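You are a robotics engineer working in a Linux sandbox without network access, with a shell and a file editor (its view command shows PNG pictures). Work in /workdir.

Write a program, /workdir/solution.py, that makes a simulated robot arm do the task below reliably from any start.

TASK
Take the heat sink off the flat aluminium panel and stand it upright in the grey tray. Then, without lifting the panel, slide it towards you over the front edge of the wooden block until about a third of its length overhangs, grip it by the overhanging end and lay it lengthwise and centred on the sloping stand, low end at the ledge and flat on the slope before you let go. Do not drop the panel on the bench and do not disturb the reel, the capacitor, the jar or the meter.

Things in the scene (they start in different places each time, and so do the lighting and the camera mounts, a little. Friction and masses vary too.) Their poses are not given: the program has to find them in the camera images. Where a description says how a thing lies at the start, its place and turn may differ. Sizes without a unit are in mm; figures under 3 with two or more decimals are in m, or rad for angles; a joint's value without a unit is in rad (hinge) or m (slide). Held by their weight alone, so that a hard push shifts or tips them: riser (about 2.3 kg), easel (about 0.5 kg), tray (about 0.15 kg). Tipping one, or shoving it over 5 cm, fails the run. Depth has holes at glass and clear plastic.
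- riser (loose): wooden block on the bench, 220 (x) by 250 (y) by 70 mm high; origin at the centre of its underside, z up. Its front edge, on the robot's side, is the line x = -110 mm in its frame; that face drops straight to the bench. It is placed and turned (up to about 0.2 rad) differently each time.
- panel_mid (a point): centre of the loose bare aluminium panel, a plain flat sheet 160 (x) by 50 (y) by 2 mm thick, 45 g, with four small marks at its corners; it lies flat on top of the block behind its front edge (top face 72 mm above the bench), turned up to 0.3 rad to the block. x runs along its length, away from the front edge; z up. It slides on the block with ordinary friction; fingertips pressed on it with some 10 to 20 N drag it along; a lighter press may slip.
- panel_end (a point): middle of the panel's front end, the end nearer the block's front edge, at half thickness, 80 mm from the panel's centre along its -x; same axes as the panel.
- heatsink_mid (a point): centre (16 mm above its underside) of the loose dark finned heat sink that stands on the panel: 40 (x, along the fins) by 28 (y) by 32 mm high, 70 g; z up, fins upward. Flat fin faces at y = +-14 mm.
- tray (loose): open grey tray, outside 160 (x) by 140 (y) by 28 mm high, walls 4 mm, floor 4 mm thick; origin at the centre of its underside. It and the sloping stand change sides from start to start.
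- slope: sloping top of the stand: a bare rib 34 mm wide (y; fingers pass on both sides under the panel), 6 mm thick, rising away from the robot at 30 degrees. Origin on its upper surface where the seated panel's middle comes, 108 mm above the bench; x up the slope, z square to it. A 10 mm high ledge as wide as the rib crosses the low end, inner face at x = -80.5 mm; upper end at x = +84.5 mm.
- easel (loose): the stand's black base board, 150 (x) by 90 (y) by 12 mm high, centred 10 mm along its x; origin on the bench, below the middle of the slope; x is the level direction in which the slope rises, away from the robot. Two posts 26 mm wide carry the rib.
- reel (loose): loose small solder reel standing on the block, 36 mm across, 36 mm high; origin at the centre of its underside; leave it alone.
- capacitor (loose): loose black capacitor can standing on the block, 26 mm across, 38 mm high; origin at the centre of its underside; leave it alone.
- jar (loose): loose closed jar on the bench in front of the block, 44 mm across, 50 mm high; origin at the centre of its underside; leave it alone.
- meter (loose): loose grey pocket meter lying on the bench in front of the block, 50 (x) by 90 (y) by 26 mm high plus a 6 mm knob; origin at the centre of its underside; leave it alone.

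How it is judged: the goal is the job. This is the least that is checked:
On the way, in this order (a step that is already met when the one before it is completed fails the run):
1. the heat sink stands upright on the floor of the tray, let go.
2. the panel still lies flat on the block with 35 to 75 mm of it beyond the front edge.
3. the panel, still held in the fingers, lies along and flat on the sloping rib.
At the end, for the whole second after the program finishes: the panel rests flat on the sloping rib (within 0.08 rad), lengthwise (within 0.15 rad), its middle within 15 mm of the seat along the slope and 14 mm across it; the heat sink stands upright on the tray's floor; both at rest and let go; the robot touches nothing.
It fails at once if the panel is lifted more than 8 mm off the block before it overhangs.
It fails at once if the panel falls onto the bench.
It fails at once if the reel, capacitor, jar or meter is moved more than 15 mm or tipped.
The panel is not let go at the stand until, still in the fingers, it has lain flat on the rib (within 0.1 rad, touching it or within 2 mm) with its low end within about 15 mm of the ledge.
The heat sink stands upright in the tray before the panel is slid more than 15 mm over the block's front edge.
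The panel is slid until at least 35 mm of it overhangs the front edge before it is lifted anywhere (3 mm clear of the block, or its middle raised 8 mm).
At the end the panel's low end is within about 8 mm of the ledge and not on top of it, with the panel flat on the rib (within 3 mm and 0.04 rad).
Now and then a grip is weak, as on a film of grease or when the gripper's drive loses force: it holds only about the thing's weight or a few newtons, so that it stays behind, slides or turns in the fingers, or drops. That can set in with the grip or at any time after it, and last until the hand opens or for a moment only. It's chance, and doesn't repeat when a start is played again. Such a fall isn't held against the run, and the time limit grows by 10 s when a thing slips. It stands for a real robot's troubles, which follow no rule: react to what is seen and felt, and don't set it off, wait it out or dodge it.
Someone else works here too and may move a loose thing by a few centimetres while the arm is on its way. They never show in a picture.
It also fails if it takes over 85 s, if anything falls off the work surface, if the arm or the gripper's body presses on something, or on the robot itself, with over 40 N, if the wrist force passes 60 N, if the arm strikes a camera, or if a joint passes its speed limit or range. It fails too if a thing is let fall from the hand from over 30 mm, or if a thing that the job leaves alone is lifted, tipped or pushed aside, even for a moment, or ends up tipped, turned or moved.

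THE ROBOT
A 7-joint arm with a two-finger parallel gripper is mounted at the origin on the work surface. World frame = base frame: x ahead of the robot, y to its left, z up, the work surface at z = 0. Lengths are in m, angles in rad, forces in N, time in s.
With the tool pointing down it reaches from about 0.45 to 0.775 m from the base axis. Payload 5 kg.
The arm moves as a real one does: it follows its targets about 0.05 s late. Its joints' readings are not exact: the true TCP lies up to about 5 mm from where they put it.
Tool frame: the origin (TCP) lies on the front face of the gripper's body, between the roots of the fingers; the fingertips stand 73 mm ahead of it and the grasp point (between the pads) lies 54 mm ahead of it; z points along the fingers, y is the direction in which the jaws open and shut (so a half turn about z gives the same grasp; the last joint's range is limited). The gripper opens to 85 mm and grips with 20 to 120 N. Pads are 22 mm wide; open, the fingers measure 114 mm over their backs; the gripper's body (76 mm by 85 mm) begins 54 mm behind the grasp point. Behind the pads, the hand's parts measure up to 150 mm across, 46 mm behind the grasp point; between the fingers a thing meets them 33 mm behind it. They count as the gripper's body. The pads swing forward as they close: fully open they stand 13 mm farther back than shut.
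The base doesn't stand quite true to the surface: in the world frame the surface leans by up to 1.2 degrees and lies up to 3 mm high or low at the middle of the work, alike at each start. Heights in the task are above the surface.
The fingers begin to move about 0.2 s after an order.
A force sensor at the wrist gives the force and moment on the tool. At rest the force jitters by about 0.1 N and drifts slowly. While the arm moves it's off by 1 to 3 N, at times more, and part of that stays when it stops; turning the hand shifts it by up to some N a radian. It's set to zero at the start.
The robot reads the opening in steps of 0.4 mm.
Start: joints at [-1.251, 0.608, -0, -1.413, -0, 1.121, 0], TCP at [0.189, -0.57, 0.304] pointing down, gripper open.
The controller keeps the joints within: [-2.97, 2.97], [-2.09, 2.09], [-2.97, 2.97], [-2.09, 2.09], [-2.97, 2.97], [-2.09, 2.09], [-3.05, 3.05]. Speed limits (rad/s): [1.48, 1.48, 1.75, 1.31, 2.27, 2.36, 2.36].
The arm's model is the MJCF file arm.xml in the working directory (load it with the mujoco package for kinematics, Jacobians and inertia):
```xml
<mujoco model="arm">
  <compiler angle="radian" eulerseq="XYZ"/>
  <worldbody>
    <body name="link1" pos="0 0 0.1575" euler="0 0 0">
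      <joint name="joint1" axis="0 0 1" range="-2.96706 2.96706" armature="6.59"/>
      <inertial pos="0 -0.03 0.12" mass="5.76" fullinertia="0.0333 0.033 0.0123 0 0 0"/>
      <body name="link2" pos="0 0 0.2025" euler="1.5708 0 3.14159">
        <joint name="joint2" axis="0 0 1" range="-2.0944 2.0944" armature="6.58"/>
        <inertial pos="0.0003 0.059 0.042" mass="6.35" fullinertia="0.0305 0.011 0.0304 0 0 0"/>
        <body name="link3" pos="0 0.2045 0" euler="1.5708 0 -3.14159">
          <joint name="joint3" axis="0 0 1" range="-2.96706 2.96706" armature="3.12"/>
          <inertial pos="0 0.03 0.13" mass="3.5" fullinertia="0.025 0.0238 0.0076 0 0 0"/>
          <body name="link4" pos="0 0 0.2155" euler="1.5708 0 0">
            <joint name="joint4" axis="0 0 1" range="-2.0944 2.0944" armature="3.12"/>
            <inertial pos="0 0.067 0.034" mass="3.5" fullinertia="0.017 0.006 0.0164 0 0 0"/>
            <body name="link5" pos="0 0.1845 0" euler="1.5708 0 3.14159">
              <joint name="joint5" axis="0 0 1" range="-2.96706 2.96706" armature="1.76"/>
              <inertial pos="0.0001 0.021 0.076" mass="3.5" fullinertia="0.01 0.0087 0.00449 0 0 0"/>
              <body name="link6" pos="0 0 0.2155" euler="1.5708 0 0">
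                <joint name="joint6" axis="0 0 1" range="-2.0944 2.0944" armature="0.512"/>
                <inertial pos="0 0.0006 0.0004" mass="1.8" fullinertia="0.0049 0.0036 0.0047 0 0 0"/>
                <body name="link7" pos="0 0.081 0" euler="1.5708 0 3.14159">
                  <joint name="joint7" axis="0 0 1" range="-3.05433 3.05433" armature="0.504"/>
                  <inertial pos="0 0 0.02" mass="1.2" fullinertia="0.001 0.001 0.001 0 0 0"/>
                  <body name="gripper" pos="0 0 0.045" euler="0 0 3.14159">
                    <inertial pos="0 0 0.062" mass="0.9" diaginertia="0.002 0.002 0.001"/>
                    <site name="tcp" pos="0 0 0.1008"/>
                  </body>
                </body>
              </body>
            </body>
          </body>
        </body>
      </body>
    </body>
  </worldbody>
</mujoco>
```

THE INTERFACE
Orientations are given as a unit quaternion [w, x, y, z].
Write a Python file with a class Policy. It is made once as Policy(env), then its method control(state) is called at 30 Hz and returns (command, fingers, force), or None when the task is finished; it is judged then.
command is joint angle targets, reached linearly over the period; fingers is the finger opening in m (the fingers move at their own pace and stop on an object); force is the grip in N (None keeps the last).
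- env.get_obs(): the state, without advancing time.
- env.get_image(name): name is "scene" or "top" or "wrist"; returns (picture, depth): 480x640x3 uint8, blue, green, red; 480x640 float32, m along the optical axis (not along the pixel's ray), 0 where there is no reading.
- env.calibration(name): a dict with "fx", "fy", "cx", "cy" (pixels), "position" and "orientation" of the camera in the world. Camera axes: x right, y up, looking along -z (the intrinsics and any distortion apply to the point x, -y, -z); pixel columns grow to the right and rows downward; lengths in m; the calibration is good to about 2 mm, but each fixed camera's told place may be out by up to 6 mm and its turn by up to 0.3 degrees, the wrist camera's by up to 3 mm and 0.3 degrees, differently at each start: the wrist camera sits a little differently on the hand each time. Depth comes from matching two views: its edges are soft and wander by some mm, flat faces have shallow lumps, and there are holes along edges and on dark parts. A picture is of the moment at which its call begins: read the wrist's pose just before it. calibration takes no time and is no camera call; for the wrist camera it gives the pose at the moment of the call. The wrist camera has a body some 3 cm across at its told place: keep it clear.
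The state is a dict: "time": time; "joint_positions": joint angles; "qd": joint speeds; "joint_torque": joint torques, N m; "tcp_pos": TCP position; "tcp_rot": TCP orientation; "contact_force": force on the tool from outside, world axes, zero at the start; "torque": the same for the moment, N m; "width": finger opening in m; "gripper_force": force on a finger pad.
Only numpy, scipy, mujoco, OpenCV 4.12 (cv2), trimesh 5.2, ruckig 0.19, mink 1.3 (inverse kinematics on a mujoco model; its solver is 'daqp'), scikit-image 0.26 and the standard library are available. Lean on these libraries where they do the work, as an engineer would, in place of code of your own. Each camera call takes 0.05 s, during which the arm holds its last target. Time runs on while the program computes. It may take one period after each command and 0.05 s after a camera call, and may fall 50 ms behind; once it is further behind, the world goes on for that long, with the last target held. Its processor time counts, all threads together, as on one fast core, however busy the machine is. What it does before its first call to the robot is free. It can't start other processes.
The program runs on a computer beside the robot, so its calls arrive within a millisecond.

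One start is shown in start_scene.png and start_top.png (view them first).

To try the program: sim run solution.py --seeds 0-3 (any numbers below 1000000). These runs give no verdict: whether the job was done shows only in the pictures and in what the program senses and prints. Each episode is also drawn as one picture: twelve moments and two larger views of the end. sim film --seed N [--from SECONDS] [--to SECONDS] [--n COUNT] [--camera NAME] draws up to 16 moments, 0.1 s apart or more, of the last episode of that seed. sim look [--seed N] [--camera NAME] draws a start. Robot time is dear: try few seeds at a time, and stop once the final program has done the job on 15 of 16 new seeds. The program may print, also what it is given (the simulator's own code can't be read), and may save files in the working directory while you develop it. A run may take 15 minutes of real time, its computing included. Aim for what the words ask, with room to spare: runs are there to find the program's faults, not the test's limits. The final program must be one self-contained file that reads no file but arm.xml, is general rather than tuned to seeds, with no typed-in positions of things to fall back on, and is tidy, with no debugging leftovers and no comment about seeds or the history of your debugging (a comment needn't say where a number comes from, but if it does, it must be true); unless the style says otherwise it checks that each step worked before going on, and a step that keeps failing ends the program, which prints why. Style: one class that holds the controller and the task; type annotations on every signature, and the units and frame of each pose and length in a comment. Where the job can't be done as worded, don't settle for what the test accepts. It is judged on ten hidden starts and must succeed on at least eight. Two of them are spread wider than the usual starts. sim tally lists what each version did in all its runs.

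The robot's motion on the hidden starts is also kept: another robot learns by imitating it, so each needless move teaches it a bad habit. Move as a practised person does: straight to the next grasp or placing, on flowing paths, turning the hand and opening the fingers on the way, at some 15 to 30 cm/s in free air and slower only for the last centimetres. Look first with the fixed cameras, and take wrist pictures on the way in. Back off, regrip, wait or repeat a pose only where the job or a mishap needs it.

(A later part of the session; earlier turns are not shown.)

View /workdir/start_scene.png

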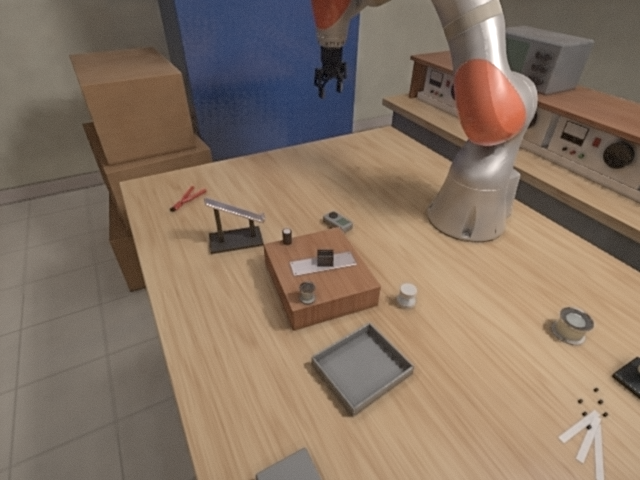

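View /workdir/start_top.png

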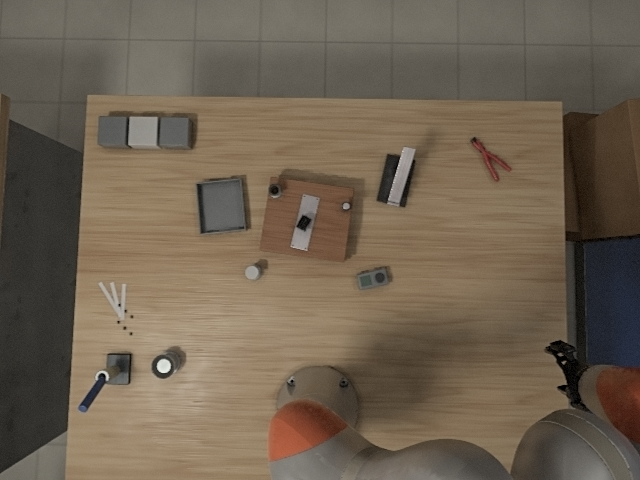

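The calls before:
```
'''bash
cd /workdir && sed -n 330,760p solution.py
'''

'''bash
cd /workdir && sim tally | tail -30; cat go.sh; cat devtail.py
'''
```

```text
        if not 0.5 < cv2.contourArea(outline) * scale**2 / (box[0] * box[1]) < 3 or free.shape[1] < 20:
            continue
        ray = camera[:3, :3] @ np.linalg.solve(lens, [*outline.mean(axis=0), 1])
        centre = camera[:2, 3] + ray[:2] * ((cut + box[2]) / 2 - camera[2, 3]) / ray[2]
        starts = [np.array([*centre, yaw]) for yaw in np.linspace(-1.5, 1.5, 13)]
        start = starts[np.argmin([np.std(gaps(place, outline, free)) for place in starts])]
        fit = least_squares(gaps, start, x_scale=[0.02, 0.02, 1], method="lm", xtol=1e-4, args=(outline, free))
        misfit = np.sqrt(np.mean(fit.fun**2))
        if misfit < best_misfit:
            best, best_misfit = facing_away(base @ pose((*fit.x[:2], 0), fit.x[2])), misfit
    return best


def fin_contrast(shot: Shot, place: Array, length: float) -> float:
    """How strongly the fins' stripes show along x over length (m) around a pose; 0 on a plain face."""
    cell = 0.0005
    profile = rectify(shot, place, np.array([length / 2, 0.012]), cell)[0].mean(axis=(1, 2))
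    wave = np.exp(2j * np.pi * cell * np.arange(len(profile)) / FIN_SPACING)
    return float(2 * abs(np.mean((profile / profile.mean() - 1) * wave)))


def locate_rib(shot: Shot, block: Array) -> Optional[Array]:
    """Rough pose of the bench point under the rib's middle, from the sloping strip that it makes."""
    points = cloud(shot, 1)[0]
    points = points[(np.abs(points[:, 2] - SEAT_HEIGHT) < 0.055) & (points[:, 0] > 0.25)]
    points = points[(np.abs(within(block, points)[:, :2]) > np.array(BLOCK[:2]) / 2 + 0.015).any(axis=1)]
    cells = ((points[:, :2] - points[:, :2].min(axis=0)) / 0.008).astype(int)
    filled = np.zeros(cells.max(axis=0) + 1, np.uint8)
    filled[tuple(cells.T)] = 1
    labels = cv2.connectedComponents(filled)[1][tuple(cells.T)]
    counts = np.bincount(labels)
    for label in np.flatnonzero(counts > 150):
        strip = points[labels == label]
        centre = strip.mean(axis=0)
        _, spread, axes = np.linalg.svd(strip - centre, full_matrices=False)
        rise = axes[0] * np.sign(axes[0, 2])
        if abs(np.arcsin(rise[2]) - SLOPE) < 0.2 and 0.035 < spread[0] / np.sqrt(len(strip)) < 0.065:
            return pose((*centre[:2], 0), np.arctan2(rise[1], rise[0]))
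    return None


class Policy:
    """Controller and task. The task is a generator that steers a jerk-limited hand path.

    A step that goes wrong raises RuntimeError; the job then recovers and tries again.
    """

    def __init__(self, env: Any) -> None:
        cv2.setNumThreads(1)
        model = mujoco.MjModel.from_xml_path("arm.xml")
        self.arm = mink.Configuration(model)
        self.reach = mink.FrameTask("tcp", "site", position_cost=1.0, orientation_cost=0.3, lm_damping=0.1)
        self.elbow = mink.PostureTask(model, cost=[0, 0, 0.02, 0, 0, 0, 0])
        self.elbow.set_target(np.zeros(model.nq))
        speeds = 0.8 * np.array([1.48, 1.48, 1.75, 1.31, 2.27, 2.36, 2.36])  # rad/s
        self.limits = [
            mink.ConfigurationLimit(model, min_distance_from_limits=0.03),
            mink.VelocityLimit(model, {f"joint{i + 1}": speed for i, speed in enumerate(speeds)}),
        ]
        self.planner = Ruckig(5, PERIOD)
        self.path, self.path_next = InputParameter(5), OutputParameter(5)  # of the hand pose
        self.path.synchronization = Synchronization.Phase
        self.path.max_acceleration = [0.7, 0.7, 0.7, 2.5, 2.5]  # m/s2 and rad/s2
        self.path.max_jerk = [5.0, 5.0, 5.0, 15.0, 15.0]  # m/s3 and rad/s3
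        self.arrived = False
        self.press_depth = 0.0  # m below the path, set by the force control
        self.unloaded = 0.0  # N, the upward force reading before the last touch
        self.forces: deque[Array] = deque(maxlen=15)  # N, latest readings in the bench frame

        self.env = env
        self.state = env.get_obs()
        self.arm.update(self.state["joint_positions"])
        self.opening = float(self.state["width"])  # m
        self.load: Optional[float] = None  # m, width of the thing that the fingers should hold
        self.bench = np.eye(4)  # pose of the bench frame in the world frame
        self.block = self.panel = self.board = np.eye(4)  # poses of the top faces
        self.tray = np.eye(4)  # pose at TRAY_MIDDLE
        self.sink = np.eye(4)  # pose of the underside
        self.sink_box = SINK  # m, its size as it stands
        self.sink_grasp = pose((0, 0, SINK_GRIP_Z))  # pose of the gripping fingertips in its frame
        self.sink_width = SINK[1]  # m, across that grip
        self.base_ahead = False  # whether a tumbled one has its base on the side away from the robot
        self.perch: Optional[Array] = None  # pose of the panel's top face when it was gripped on the block
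        self.laid = False  # whether the panel has lain on its seat while in the fingers
        self.held = np.eye(4)  # pose of the gripped panel's top face in the fingertips' frame
        self.held_pitch = 0.0  # rad, the pitch of that pose when the grip closed
        self.sight_error = 0.0  # m, height at which a surface is felt above where it is seen
        self.obstacles = np.empty((0, 3))  # m, points on what stands on the block
        self.job = self.run()

    # Controller

    def control(self, state: dict[str, Any]) -> Optional[tuple[Array, float, float]]:
        """Advance the job by one period; gives joint targets (rad), opening (m) and grip (N)."""
        self.state = state
        self.forces.append(state["contact_force"] @ self.bench[:3, :3])
        try:
            next(self.job)
        except StopIteration:
            return None
        except RuntimeError as reason:
            print(f"Stopped at {state['time']:.1f} s: {reason}")
            return None
        self.arrived = self.planner.update(self.path, self.path_next) == Result.Finished
        self.path_next.pass_to_input(self.path)
        hand = raised(self.hand(), -self.press_depth)
        tcp = self.bench @ pose(hand[:3], *hand[3:]) @ pose((0, 0, TIP)) @ FLIP  # world frame
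        self.reach.set_target(mink.SE3.from_matrix(tcp))
        for _ in range(2):
            speed = mink.solve_ik(self.arm, [self.reach, self.elbow], PERIOD / 2, "daqp", 1e-6, limits=self.limits)
            self.arm.integrate_inplace(speed, PERIOD / 2)
        return self.arm.q.copy(), self.opening, GRIP_FORCE

    def hand(self) -> Array:
        """The hand pose on the path."""
        return np.array(self.path.current_position)

    def fingertips(self) -> Array:
        """Measured pose of the fingertips' frame."""
        tcp = pose(self.state["tcp_pos"])
        tcp[:3, :3] = Rotation.from_quat(self.state["tcp_rot"], scalar_first=True).as_matrix()
        return np.linalg.inv(self.bench) @ tcp @ FLIP @ pose((0, 0, -TIP))

    def holding(self) -> bool:
        """Whether the fingers stand on their load; a grip reads about 2 mm narrow."""
        return self.load is not None and abs(self.state["width"] + 0.002 - self.load) < 0.005

    def weak(self) -> bool:
        """Whether the pads press with far less than the ordered force."""
        return self.state["gripper_force"] < 0.4 * GRIP_FORCE

    def halt(self, hand: Array) -> None:
        """Put the path at rest at a hand pose."""
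        self.path.current_position = self.path.target_position = list(hand)
        self.path.current_velocity = self.path.target_velocity = self.path.current_acceleration = [0.0] * 5
        self.press_depth = 0.0

    def aim(self, goal: Array, speed: float, climb: float = 0.0) -> None:
        """Send the hand on to a hand pose at up to speed, to arrive rising at climb (m/s)."""
        way = np.abs(goal[:3] - self.hand()[:3]) + 1e-9
        self.path.max_velocity = [speed * way.max() / np.linalg.norm(way)] * 3 + [1.0, 0.9]
        self.path.target_position = list(goal)
        self.path.target_velocity = [0, 0, climb, 0, 0]
        self.arrived = False

    def tick(self) -> Steps:
        """Let one period pass, watching the load."""
        yield
        if self.load is not None and not self.holding():
            raise RuntimeError("the load slipped out of the fingers")

    def wait(self, duration: float) -> Steps:
        """Let duration (s) pass."""
        for _ in range(round(duration / PERIOD)):
            yield from self.tick()

    def move(self, goal: Array, speed: float, early: float = 0.0, firm: bool = False) -> Steps:
        """Move to a hand pose; ends early (m) before it, so that the next move blends in.

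        With firm, a fading grip is a fault too.
        """
        self.aim(goal, speed)
        limit = np.linalg.norm(self.forces[-1]) + 15  # N
        while not self.arrived and np.linalg.norm((goal - self.hand()) * [1, 1, 1, 0.1, 0.1]) >= early:
            if firm and self.weak():
                raise RuntimeError("the grip is weak")
            yield from self.tick()
            if np.linalg.norm(self.forces[-1]) > limit:
                self.halt(hand_of(self.fingertips()))
                raise RuntimeError("the hand ran into something")

    def brake(self) -> Steps:
        """Come smoothly to rest."""
        self.aim(self.hand(), FAST)
        self.path.control_interface = ControlInterface.Velocity
        while not self.arrived:
            yield
        self.path.control_interface = ControlInterface.Position
        self.halt(raised(self.hand(), -self.press_depth))

    def touch(self, goal: Array, above: float, below: float) -> Steps:
        """Creep down from above (m) to below (m) a hand pose; true if a surface is felt on the way.

        A load that slides in a weak grip is not felt, though it has been set down.
        """
        for height, speed, climb, threshold in ((above, NEAR, -CREEP, 8.0), (-below, 1.01 * CREEP, 0.0, 3.5)):
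            self.aim(raised(goal, height), speed, climb)
            while not self.arrived:
                yield from self.tick()
                self.unloaded = float(np.median(self.forces, axis=0)[2])
                if self.forces[-1][2] - self.unloaded > threshold:
                    self.halt(raised(self.hand(), max(0.0, self.fingertips()[2, 3] - self.hand()[2] - 0.0003)))
                    return True
        return False

    def press(self, force: float) -> Steps:
        """One period of holding a downward force (N) after a touch."""
        self.press_depth += np.clip(1.2e-5 * (force - self.forces[-1][2] + self.unloaded), -5e-4, 3e-4)
        yield

    def grip(self, width: float) -> Steps:
        """Shut the fingers on a thing of width (m)."""
        self.opening = 0.0
        yield from self.wait(0.3)
        widths: list[float] = []
        while len(widths) < 3 or (np.ptp(widths[-3:]) > 0.0005 and len(widths) < 60):
            widths.append(self.state["width"])
            yield
        self.load = width
        if not self.holding():
            raise RuntimeError(f"the fingers stopped at {self.state['width'] * 1000:.0f} mm")

    def release(self, opening: float) -> Steps:
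        """Open the fingers to opening (m), going on once they are clear of the thing."""
        self.opening, self.load = opening, None
        clear = min(self.state["width"] + 0.008, opening - 0.002)
        for _ in range(45):
            if self.state["width"] > clear:
                self.halt(raised(self.hand(), -self.press_depth))
                return
            yield from self.press(min(3.0, self.forces[-1][2] - self.unloaded))
        raise RuntimeError("the fingers do not open")

    # Perception

    def snap(self, name: str = "wrist") -> Shot:
        """Take a picture. Its camera pose has x right, y down and z ahead."""
        told = self.env.calibration(name)
        image, depth = self.env.get_image(name)
        camera = pose(told["position"])
        camera[:3, :3] = Rotation.from_quat(told["orientation"], scalar_first=True).as_matrix()
        lens = np.array([[told["fx"], 0, told["cx"]], [0, told["fy"], told["cy"]], [0, 0, 1]])
        shot = {"image": image, "depth": depth, "lens": lens, "camera": np.linalg.inv(self.bench) @ camera @ FLIP}
        points, colours = cloud(shot, 8)
        colours = colours[np.abs(points[:, 2] - 0.03) < 0.06]
        colours = colours[warmth(colours) >= min(0.08, np.median(warmth(colours)))]  # mostly wood
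        shot["wood"] = max(0.1, float(np.percentile(warmth(colours), 60)))
        shot["light"] = float(np.percentile(colours.max(axis=1), 70))
        return shot

    def survey(self) -> None:
        """Find the bench's plane and every thing with the fixed cameras."""
        top, planes = self.snap("top"), []
        for shot in (top, self.snap("scene")):
            points = cloud(shot, 6)[0]
            distance = np.linalg.norm(points[:, :2], axis=1)
            on_bench = (points[:, 0] > 0.2) & (distance < 0.85) & (np.abs(points[:, 2]) < 0.03)
            planes.append(fit_plane(points[on_bench], (0.012, 0.007, 0.006)))
        self.bench = plane_pose(np.mean(planes, axis=0))
        top["camera"] = np.linalg.inv(plane_pose(planes[0])) @ top["camera"]

        middle, reach = (0.6, 0.0), np.array([0.25, 0.55])  # m, the region that the arm can work in
        self.block, block_score, _ = locate(top, pose((*middle, BLOCK[2])), BLOCK, 0.035, None, reach, 0.42)
        self.panel, panel_score, _ = locate(top, self.block @ pose((0, 0, PANEL[2])), PANEL, 0.015, 0.45, 0.07, 0.56)
        self.tray, tray_score, _ = locate(top, pose((*middle, TRAY_MIDDLE)), TRAY, 0.028, 0.45, reach, 0.77)
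        rib = locate_rib(top, self.block)
        if rib is None or min(block_score, panel_score, tray_score) < 0.45:
            raise RuntimeError("the block, the panel, the tray and the stand are not all in sight")
        self.board = rib @ pose((BOARD_SHIFT, 0, BOARD[2]))

        half, cell = np.array([0.08, 0.04]), 0.002
        brightness = rectify(top, self.panel @ pose((0, 0, 0.7 * SINK[2])), half, cell)[0].max(axis=2)
        dark = np.clip(2.75 - 5 * (brightness / np.median(brightness)), -1, 1).astype(np.float32)
        self.sink = self.panel @ match_rectangle(dark, cell, SINK, np.linspace(-0.6, 0.6, 13))[0]

    def sink_finds(self, shot: Shot, box: tuple) -> Iterator[Array]:
        """Poses at which the heat sink may stand as a box (m), on the block or lower down."""
        surfaces = sorted((0.0, BLOCK[2]), key=lambda height: abs(height - self.sink[2, 3]))
        for surface, cut in product(surfaces, (0.0055, 0.65 * box[2], 0.83 * box[2])):
            found = locate_sink(shot, levelled(shot, pose(self.hand()[:3]), surface, PANEL[2]), box, cut)
            if found is not None:
                yield found

    def see_sink(self, shot: Shot) -> bool:
        """Update the heat sink, which stands on the same face as before."""
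        for found in self.sink_finds(shot, self.sink_box):
            self.sink = found if found[:3, 0] @ self.sink[:3, 0] > 0 else found @ pose(yaw=np.pi)
            return True
        return False

    def see_fallen_sink(self, shot: Shot) -> bool:
        """Update the heat sink and the face that it has come to rest on."""
        for box in (SINK_ON_END, SINK, SINK_FACE_UP):
            for found in self.sink_finds(shot, box):
                points = within(found, cloud(shot, 2)[0])
                heights = points[(np.abs(points - [0, 0, 0.02]) < [0.011, 0.011, 0.03]).all(axis=1), 2]
                low, top = np.percentile(heights, [10, 90]) if len(heights) else (0.0, 0.0)
                near, middle, far = (fin_contrast(shot, found @ pose((x, 0, box[2])), length)
                                     for x, length in ((-0.014, 0.002), (0, 0.016), (0.014, 0.002)))
                looks_right = {SINK_ON_END: top > 0.032 and middle > 0.1, SINK: middle > 0.15,
                               SINK_FACE_UP: low > 0.022 and top - low < 0.004}
                if looks_right[box]:
                    self.sink, self.sink_box = found, box
                    self.base_ahead = far < near if box == SINK_ON_END else self.base_ahead
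                    return True
        return False

    def see_room(self, shot: Shot, grasp: Array, width: float) -> bool:
        """Whether the hand fits with its fingertips at a pose, opened around a thing of width (m)."""
        points = cloud(shot, 3)[0]
        x, y, z = within(grasp, points[within(self.fingertips(), points)[:, 2] < -0.01]).T
        fingers = (np.abs(x) < 0.016) & (np.abs(np.abs(y) - width / 2 - 0.018) < 0.01) & (z > -0.002)
        body = (np.abs(x) < 0.042) & (np.abs(y) < 0.07) & (z > 0.062)
        return bool(((fingers | body) & (z < 0.1)).sum() < 20)

    def choose_sink_grasp(self, shot: Shot) -> None:
        """Choose a grip on the fallen heat sink that there is room for."""
        quarter = -np.copysign(np.pi / 2, yaw_of(self.sink))
        grips = ((0.0, self.sink_box[1]), (quarter, self.sink_box[0]))
        for height, (turn, width) in product((SINK_GRIP_Z, self.sink_box[2] - 0.01), grips):
            if self.see_room(shot, self.sink @ pose((0, 0, height), turn), width):
                self.sink_grasp, self.sink_width = pose((0, 0, height), turn), width
                return
        raise RuntimeError("there is no room for the fingers beside the heat sink")

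    def see_sag(self, shot: Shot) -> float:
        """About how far (m) the gripped heat sink has slid or swung down in the fingers."""
        points = within(self.fingertips(), cloud(shot, 3)[0]) - [0, 0, self.sink_box[2] - self.sink_grasp[2, 3]]
        points = points[(np.abs(points + [0, 0, 0.007]) < [0.03, 0.009, 0.02]).all(axis=1)]
        ends = (points[points[:, 0] < -0.008, 2], points[points[:, 0] > 0.008, 2])
        return float(np.clip(-min(np.percentile(end, 95) if len(end) > 10 else -1.0 for end in ends), 0, 0.02))

    def see_tray(self, shot: Shot) -> bool:
        """Update the tray."""
        found, score, _ = locate(shot, levelled(shot, self.tray, 0.0, TRAY_MIDDLE), TRAY, 0.028, 0.45)
        if score > 0.25:
            self.tray = found
        return score > 0.25

    def see_block(self, shot: Shot) -> None:
        """Update the block, if enough of its edges shows, and note what stands on it."""
        found, score, seen = locate(shot, levelled(shot, self.block, BLOCK[2], 0), BLOCK, 0.02, None, 0.05, 0.21)
        if score > 0.15 and seen[0] > 0.04:
            self.block = found
        tops, half, cell = self.block @ pose((0, 0, 0.035)), np.array([0.12, 0.135]), 0.003
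        standing = np.abs(rectify(shot, tops, half, cell)[1]) < 0.01
        standing = cv2.morphologyEx(standing.astype(np.uint8), cv2.MORPH_OPEN, np.ones((2, 2), np.uint8))
        rows, cols = np.nonzero(standing)
        self.obstacles = (np.column_stack([cols, rows]) * cell - half) @ tops[:3, :2].T + tops[:3, 3]

    def see_panel(self, shot: Shot) -> bool:
        """Update the panel, lying on the block, on the bench or on the rib."""
        if pitch_of(self.panel) > SLOPE / 2:
            found = locate_tilted_panel(shot, self.panel)
        else:
            surface = BLOCK[2] if self.panel[2, 3] > BLOCK[2] / 2 else 0.0
            found, score, seen = locate(shot, levelled(shot, self.panel, surface, PANEL[2]), PANEL, 0.008, 0.55)
            if score < 0.25 or seen[0] < 0.012 or seen[1] < 0.05:
                found = None
        if found is not None:
            self.panel = found
        return found is not None

    def see_board(self, shot: Shot) -> bool:
        """Update the stand's board; a strip beside the held panel is enough."""
        found, score, seen = locate(shot, levelled(shot, self.board, 0.0, BOARD[2]), BOARD, 0.012, 0.6)
        if score < 0.12 or seen[0] < 0.006 or seen[1] < 0.05:
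            return False
        self.board = found
        return True

    def see_held(self, shot: Shot) -> float:
        """Update the gripped panel; gives how far (rad) it has swung down between the pads."""
        hand = self.fingertips()
        x, y, z = (within(hand, cloud(shot, 4)[0]) - [0, 0, GRIP_DEPTH]).T
        angles = np.arctan2(z, x)
        angles = angles[(np.abs(y) < 0.015) & (np.abs(np.hypot(x, z) - 0.04) < 0.015) & (np.abs(angles + 0.6) < 1.6)]
        if len(angles) < 15:
            self.load = None
            raise RuntimeError("the panel is not seen between the fingers")
        swing = pose((0, 0, GRIP_DEPTH), pitch=float(np.median(angles)) - pitch_of(self.held))
        guess = swing @ pose((0, 0, -GRIP_DEPTH)) @ self.held
        found = locate_tilted_panel(shot, hand @ guess)
        self.held = guess if found is None else np.linalg.inv(hand) @ found
        return self.held_pitch - pitch_of(self.held)

    def overhang(self) -> float:
        """How far (m) the middle of the panel's front end lies beyond the block's front edge."""
        end = self.panel @ [-PANEL[0] / 2, 0, 0, 1]
        return float(BLOCK_EDGE_X - within(self.block, end[:3])[0])

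    def seat(self) -> Array:
        """Pose of the top face of the panel when it lies on the rib, at the ledge."""
        slope = self.board @ pose((-BOARD_SHIFT, 0, SEAT_HEIGHT - BOARD[2]), pitch=SLOPE)
        return slope @ pose((LEDGE_X + LEDGE_GAP + PANEL[0] / 2, 0, PANEL[2]))

    def seated(self) -> bool:
        """Whether the panel lies flat, lengthwise and centred on the rib, at the ledge."""
        error = hand_of(np.linalg.inv(self.seat()) @ self.panel) + [LEDGE_GAP / 2, 0, 0, 0, 0]
        return bool((np.abs(error) < [0.0055, 0.008, 0.003, 0.08, 0.035]).all())

    def sink_in_tray(self) -> bool:
        """Whether the heat sink stands on the tray's floor."""
        place = within(self.tray, self.sink[:3, 3])
        return bool((np.abs(place[:2]) < np.array(TRAY[:2]) / 2 - 0.015).all() and place[2] < 0)

    # Plans

    def panel_grasp(self) -> Array:
        """Pose of the gripping fingertips in the panel's frame; leaves the elbow room at the stand."""
        pitch = min(LAY_PITCH, pitch_limit((self.seat() @ [GRIP_X - 0.02, 0, 0, 1])[:3])) - SLOPE
        return pose((GRIP_X, 0, -PANEL[2] / 2), pitch=pitch) @ pose((0, 0, -GRIP_DEPTH))

    def hand_for(self, panel: Array) -> Array:
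        """Hand pose that lays the gripped panel at a pose.

        Where the hand cannot pitch far enough, the surface turns the panel between the pads.
        """
        pivot = panel @ np.linalg.inv(self.held) @ pose((0, 0, GRIP_DEPTH))
        pitch = min(pitch_of(pivot), pitch_limit(pivot[:3, 3]))
        return hand_of(pose(pivot[:3, 3], yaw_of(pivot), pitch) @ pose((0, 0, -GRIP_DEPTH)))

    def slide_way(self) -> Array:
        """Shift (m) that makes the panel overhang: square to the edge unless something is close."""
        points = within(self.panel, self.obstacles)[:, :2]
        best, best_merit = np.zeros(3), -np.inf
        for slant in (0.0, -0.15, 0.15, -0.3, 0.3):
            way = self.block[:3, :3] @ [-1, slant, 0] * (OVERHANG - self.overhang())
            sweep = np.linspace(0.2, 1, 9)[:, None, None] * (way @ self.panel[:3, :2])
            room = (np.abs(points - sweep) - np.array(PANEL[:2]) / 2).max(axis=2).min(initial=0.015)
            if room - 0.005 * abs(slant) > best_merit:
                best, best_merit = way, room - 0.005 * abs(slant)
        return best

    # Task

    def run(self) -> Steps:
        """The whole job."""
        self.survey()
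        self.halt(hand_of(self.fingertips()))
        yield from self.insist(self.move_sink, self.recover_sink)
```

```text
version 1, grab.py: 8 runs, on seeds 0-7; peak wrist force 0 N, highest fall 0 mm, largest shift of a thing to be left alone 0 mm
version 2, tour.py: 2 runs, on seeds 5-6; peak wrist force 11 N, highest fall 0 mm, largest shift of a thing to be left alone 0 mm
version 3, dev.py: 2 runs, on seeds 0-1; peak wrist force 16 N, highest fall 0 mm, largest shift of a thing to be left alone 0 mm
version 4, dev.py: 8 runs, on seeds 0-7; peak wrist force 18 N, highest fall 0 mm, largest shift of a thing to be left alone 0 mm
version 5, dev.py: 4 runs, on seeds 2-5; peak wrist force 45 N, highest fall 0 mm, largest shift of a thing to be left alone 0 mm
version 6, dev.py: 6 runs, on seeds 6-11; peak wrist force 23 N, highest fall 0 mm, largest shift of a thing to be left alone 0 mm
version 7, dev.py: 4 runs, on seeds 0-3; peak wrist force 21 N, highest fall 44 mm, largest shift of a thing to be left alone 0 mm
version 8, dev.py: 6 runs, on seeds 1-6; peak wrist force 20 N, highest fall 100 mm, largest shift of a thing to be left alone 18 mm
version 9, dev.py: 5 runs, on seeds 3-7; peak wrist force 18 N, highest fall 98 mm, largest shift of a thing to be left alone 0 mm
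version 10, dev.py: 6 runs, on seeds 6-11; peak wrist force 26 N, highest fall 41 mm, largest shift of a thing to be left alone 0 mm
version 11, dev.py: 4 runs, on seeds 7-8,10-11; peak wrist force 26 N, highest fall 99 mm, largest shift of a thing to be left alone 0 mm
The program as it stands hasn't run.
#!/bin/bash
cat solution.py devtail.py $2 > dev.py
sim run dev.py --seeds $1 > out.txt 2>&1
python - <<'P'
import re,shutil,os
seed=None
for l in open('out.txt'):
    m=re.match(r'seed (\d+):',l)
    if m: seed=m[1]
    m=re.match(r'\s+ID (\d+)',l)
    if m:
        for e in('pkl','txt'):
            if os.path.exists(f'data/r_{m[1]}.{e}'): shutil.move(f'data/r_{m[1]}.{e}',f'data/s{seed}.{e}')
    elif 'printed:' not in l: print(l.rstrip().replace("(forces smoothed over 0.04 s; joint_speed as a share of its limit)",""))
P


# ---- dev logging ----
import pickle as _pk, time as _t, sys as _sys
np.set_printoptions(precision=4, suppress=True, linewidth=200)
_P = Policy
_loc = locate
_last = []
def locate(*a, **k):
    r = _loc(*a, **k); _last.append('sc %.2f seen %s' % (r[1], np.round(r[2]*1000))); return r
def _f(T): return '(%.1f %.1f %.1f y%.3f p%.3f)' % (*(T[:3,3]*1000), yaw_of(T), pitch_of(T))
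class Policy(_P):
    def __init__(s, env):
        s.log=[]; s.shots=[]; s.txt=[]; s.name=None
        super().__init__(env)
        s.name='%d'%(abs(env.calibration('top')['position'][0])*1e6); print('ID',s.name)
    def say(s,*a): s.txt.append('%5.2f '%s.state['time']+' '.join(str(x) for x in a))
    def snap(s, name='wrist'):
        sh=super().snap(name); s.shots.append(dict(sh,name=name,t=s.state['time'],tips=s.fingertips(),by=_sys._getframe(1).f_code.co_name,mem={k:getattr(s,k) for k in('block','panel','tray','board','sink','held')})); return sh
    def control(s, st):
        s.fault(st)
        t=_t.process_time()
        try: r=super().control(st)
        except Exception:
            import traceback; print(traceback.format_exc()); r=None
        s.log.append([st['time'],*st['contact_force'],st['width'],st['gripper_force'],*hand_of(s.fingertips()),*s.hand(),s.press_depth,_t.process_time()-t,*st['joint_positions'],*st['torque']])
        if r is None:
            _pk.dump(dict(log=np.array(s.log),shots=s.shots,txt=s.txt,bench=s.bench),open('data/r_%s.pkl'%s.name,'wb'))
            open('data/r_%s.txt'%s.name,'w').write('\n'.join(s.txt)+'\n')
            return r
        return s.alter(st,r)
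    def fault(s,st): pass
    def alter(s,st,r): return r
def _wrap(n,attr):
    f=getattr(_P,n)
    def g(s,*a,**k):
        _last.clear(); old=getattr(s,attr) if attr else None; t=_t.process_time(); r=f(s,*a,**k); dt=(_t.process_time()-t)*1000
        new=getattr(s,attr) if attr else r
        s.say('#%d'%(len(s.shots)-1),n,round(r,4) if isinstance(r,float) else r,_f(new) if isinstance(new,np.ndarray) and new.shape==(4,4) else '', 'd%s'%np.round((new-old)[:3,3]*1000,1) if attr else '',*_last,'%dms'%dt,
              'OH %.1f'%(s.overhang()*1000) if attr=='panel' else (s.sink_box,s.base_ahead) if n=='see_fallen_sink' else '', 'vs seat '+_f(np.linalg.inv(s.seat())@s.fingertips()@s.held) if n=='see_held' else 'vs seat '+_f(np.linalg.inv(s.seat())@s.panel) if attr=='panel' and pitch_of(s.panel)>.2 else '')
        return r
    g.__name__=n; setattr(Policy,n,g)
for _n in dir(_P):
    if _n.startswith('see_') or _n=='survey': _wrap(_n,{'see_sink':'sink','see_fallen_sink':'sink','see_block':'block','see_panel':'panel','see_tray':'tray','see_board':'board','see_held':'held'}.get(_n))
def _wrapg(n):
    f=getattr(_P,n)
    def g(s,*a,**k):
        if n not in('touch','grip'): s.say('>>',n)
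        r=yield from f(s,*a,**k)
        s.say('<<',n,'' if isinstance(r,np.ndarray) else r,'w %.1f gf %.1f'%(s.state['width']*1000,s.state['gripper_force']),'F',np.round(s.forces[-1],1),'z %.1f'%(s.fingertips()[2,3]*1000), 'goal %.1f'%(a[0][2]*1000) if n=='touch' else ''); return r
    g.__name__=n; setattr(Policy,n,g)
import inspect as _i
for _n in dir(_P):
    if _i.isgeneratorfunction(getattr(_P,_n)) and _n not in('move','wait','run','release','press','tick','insist','sink_finds','approach'): _wrapg(_n)
```

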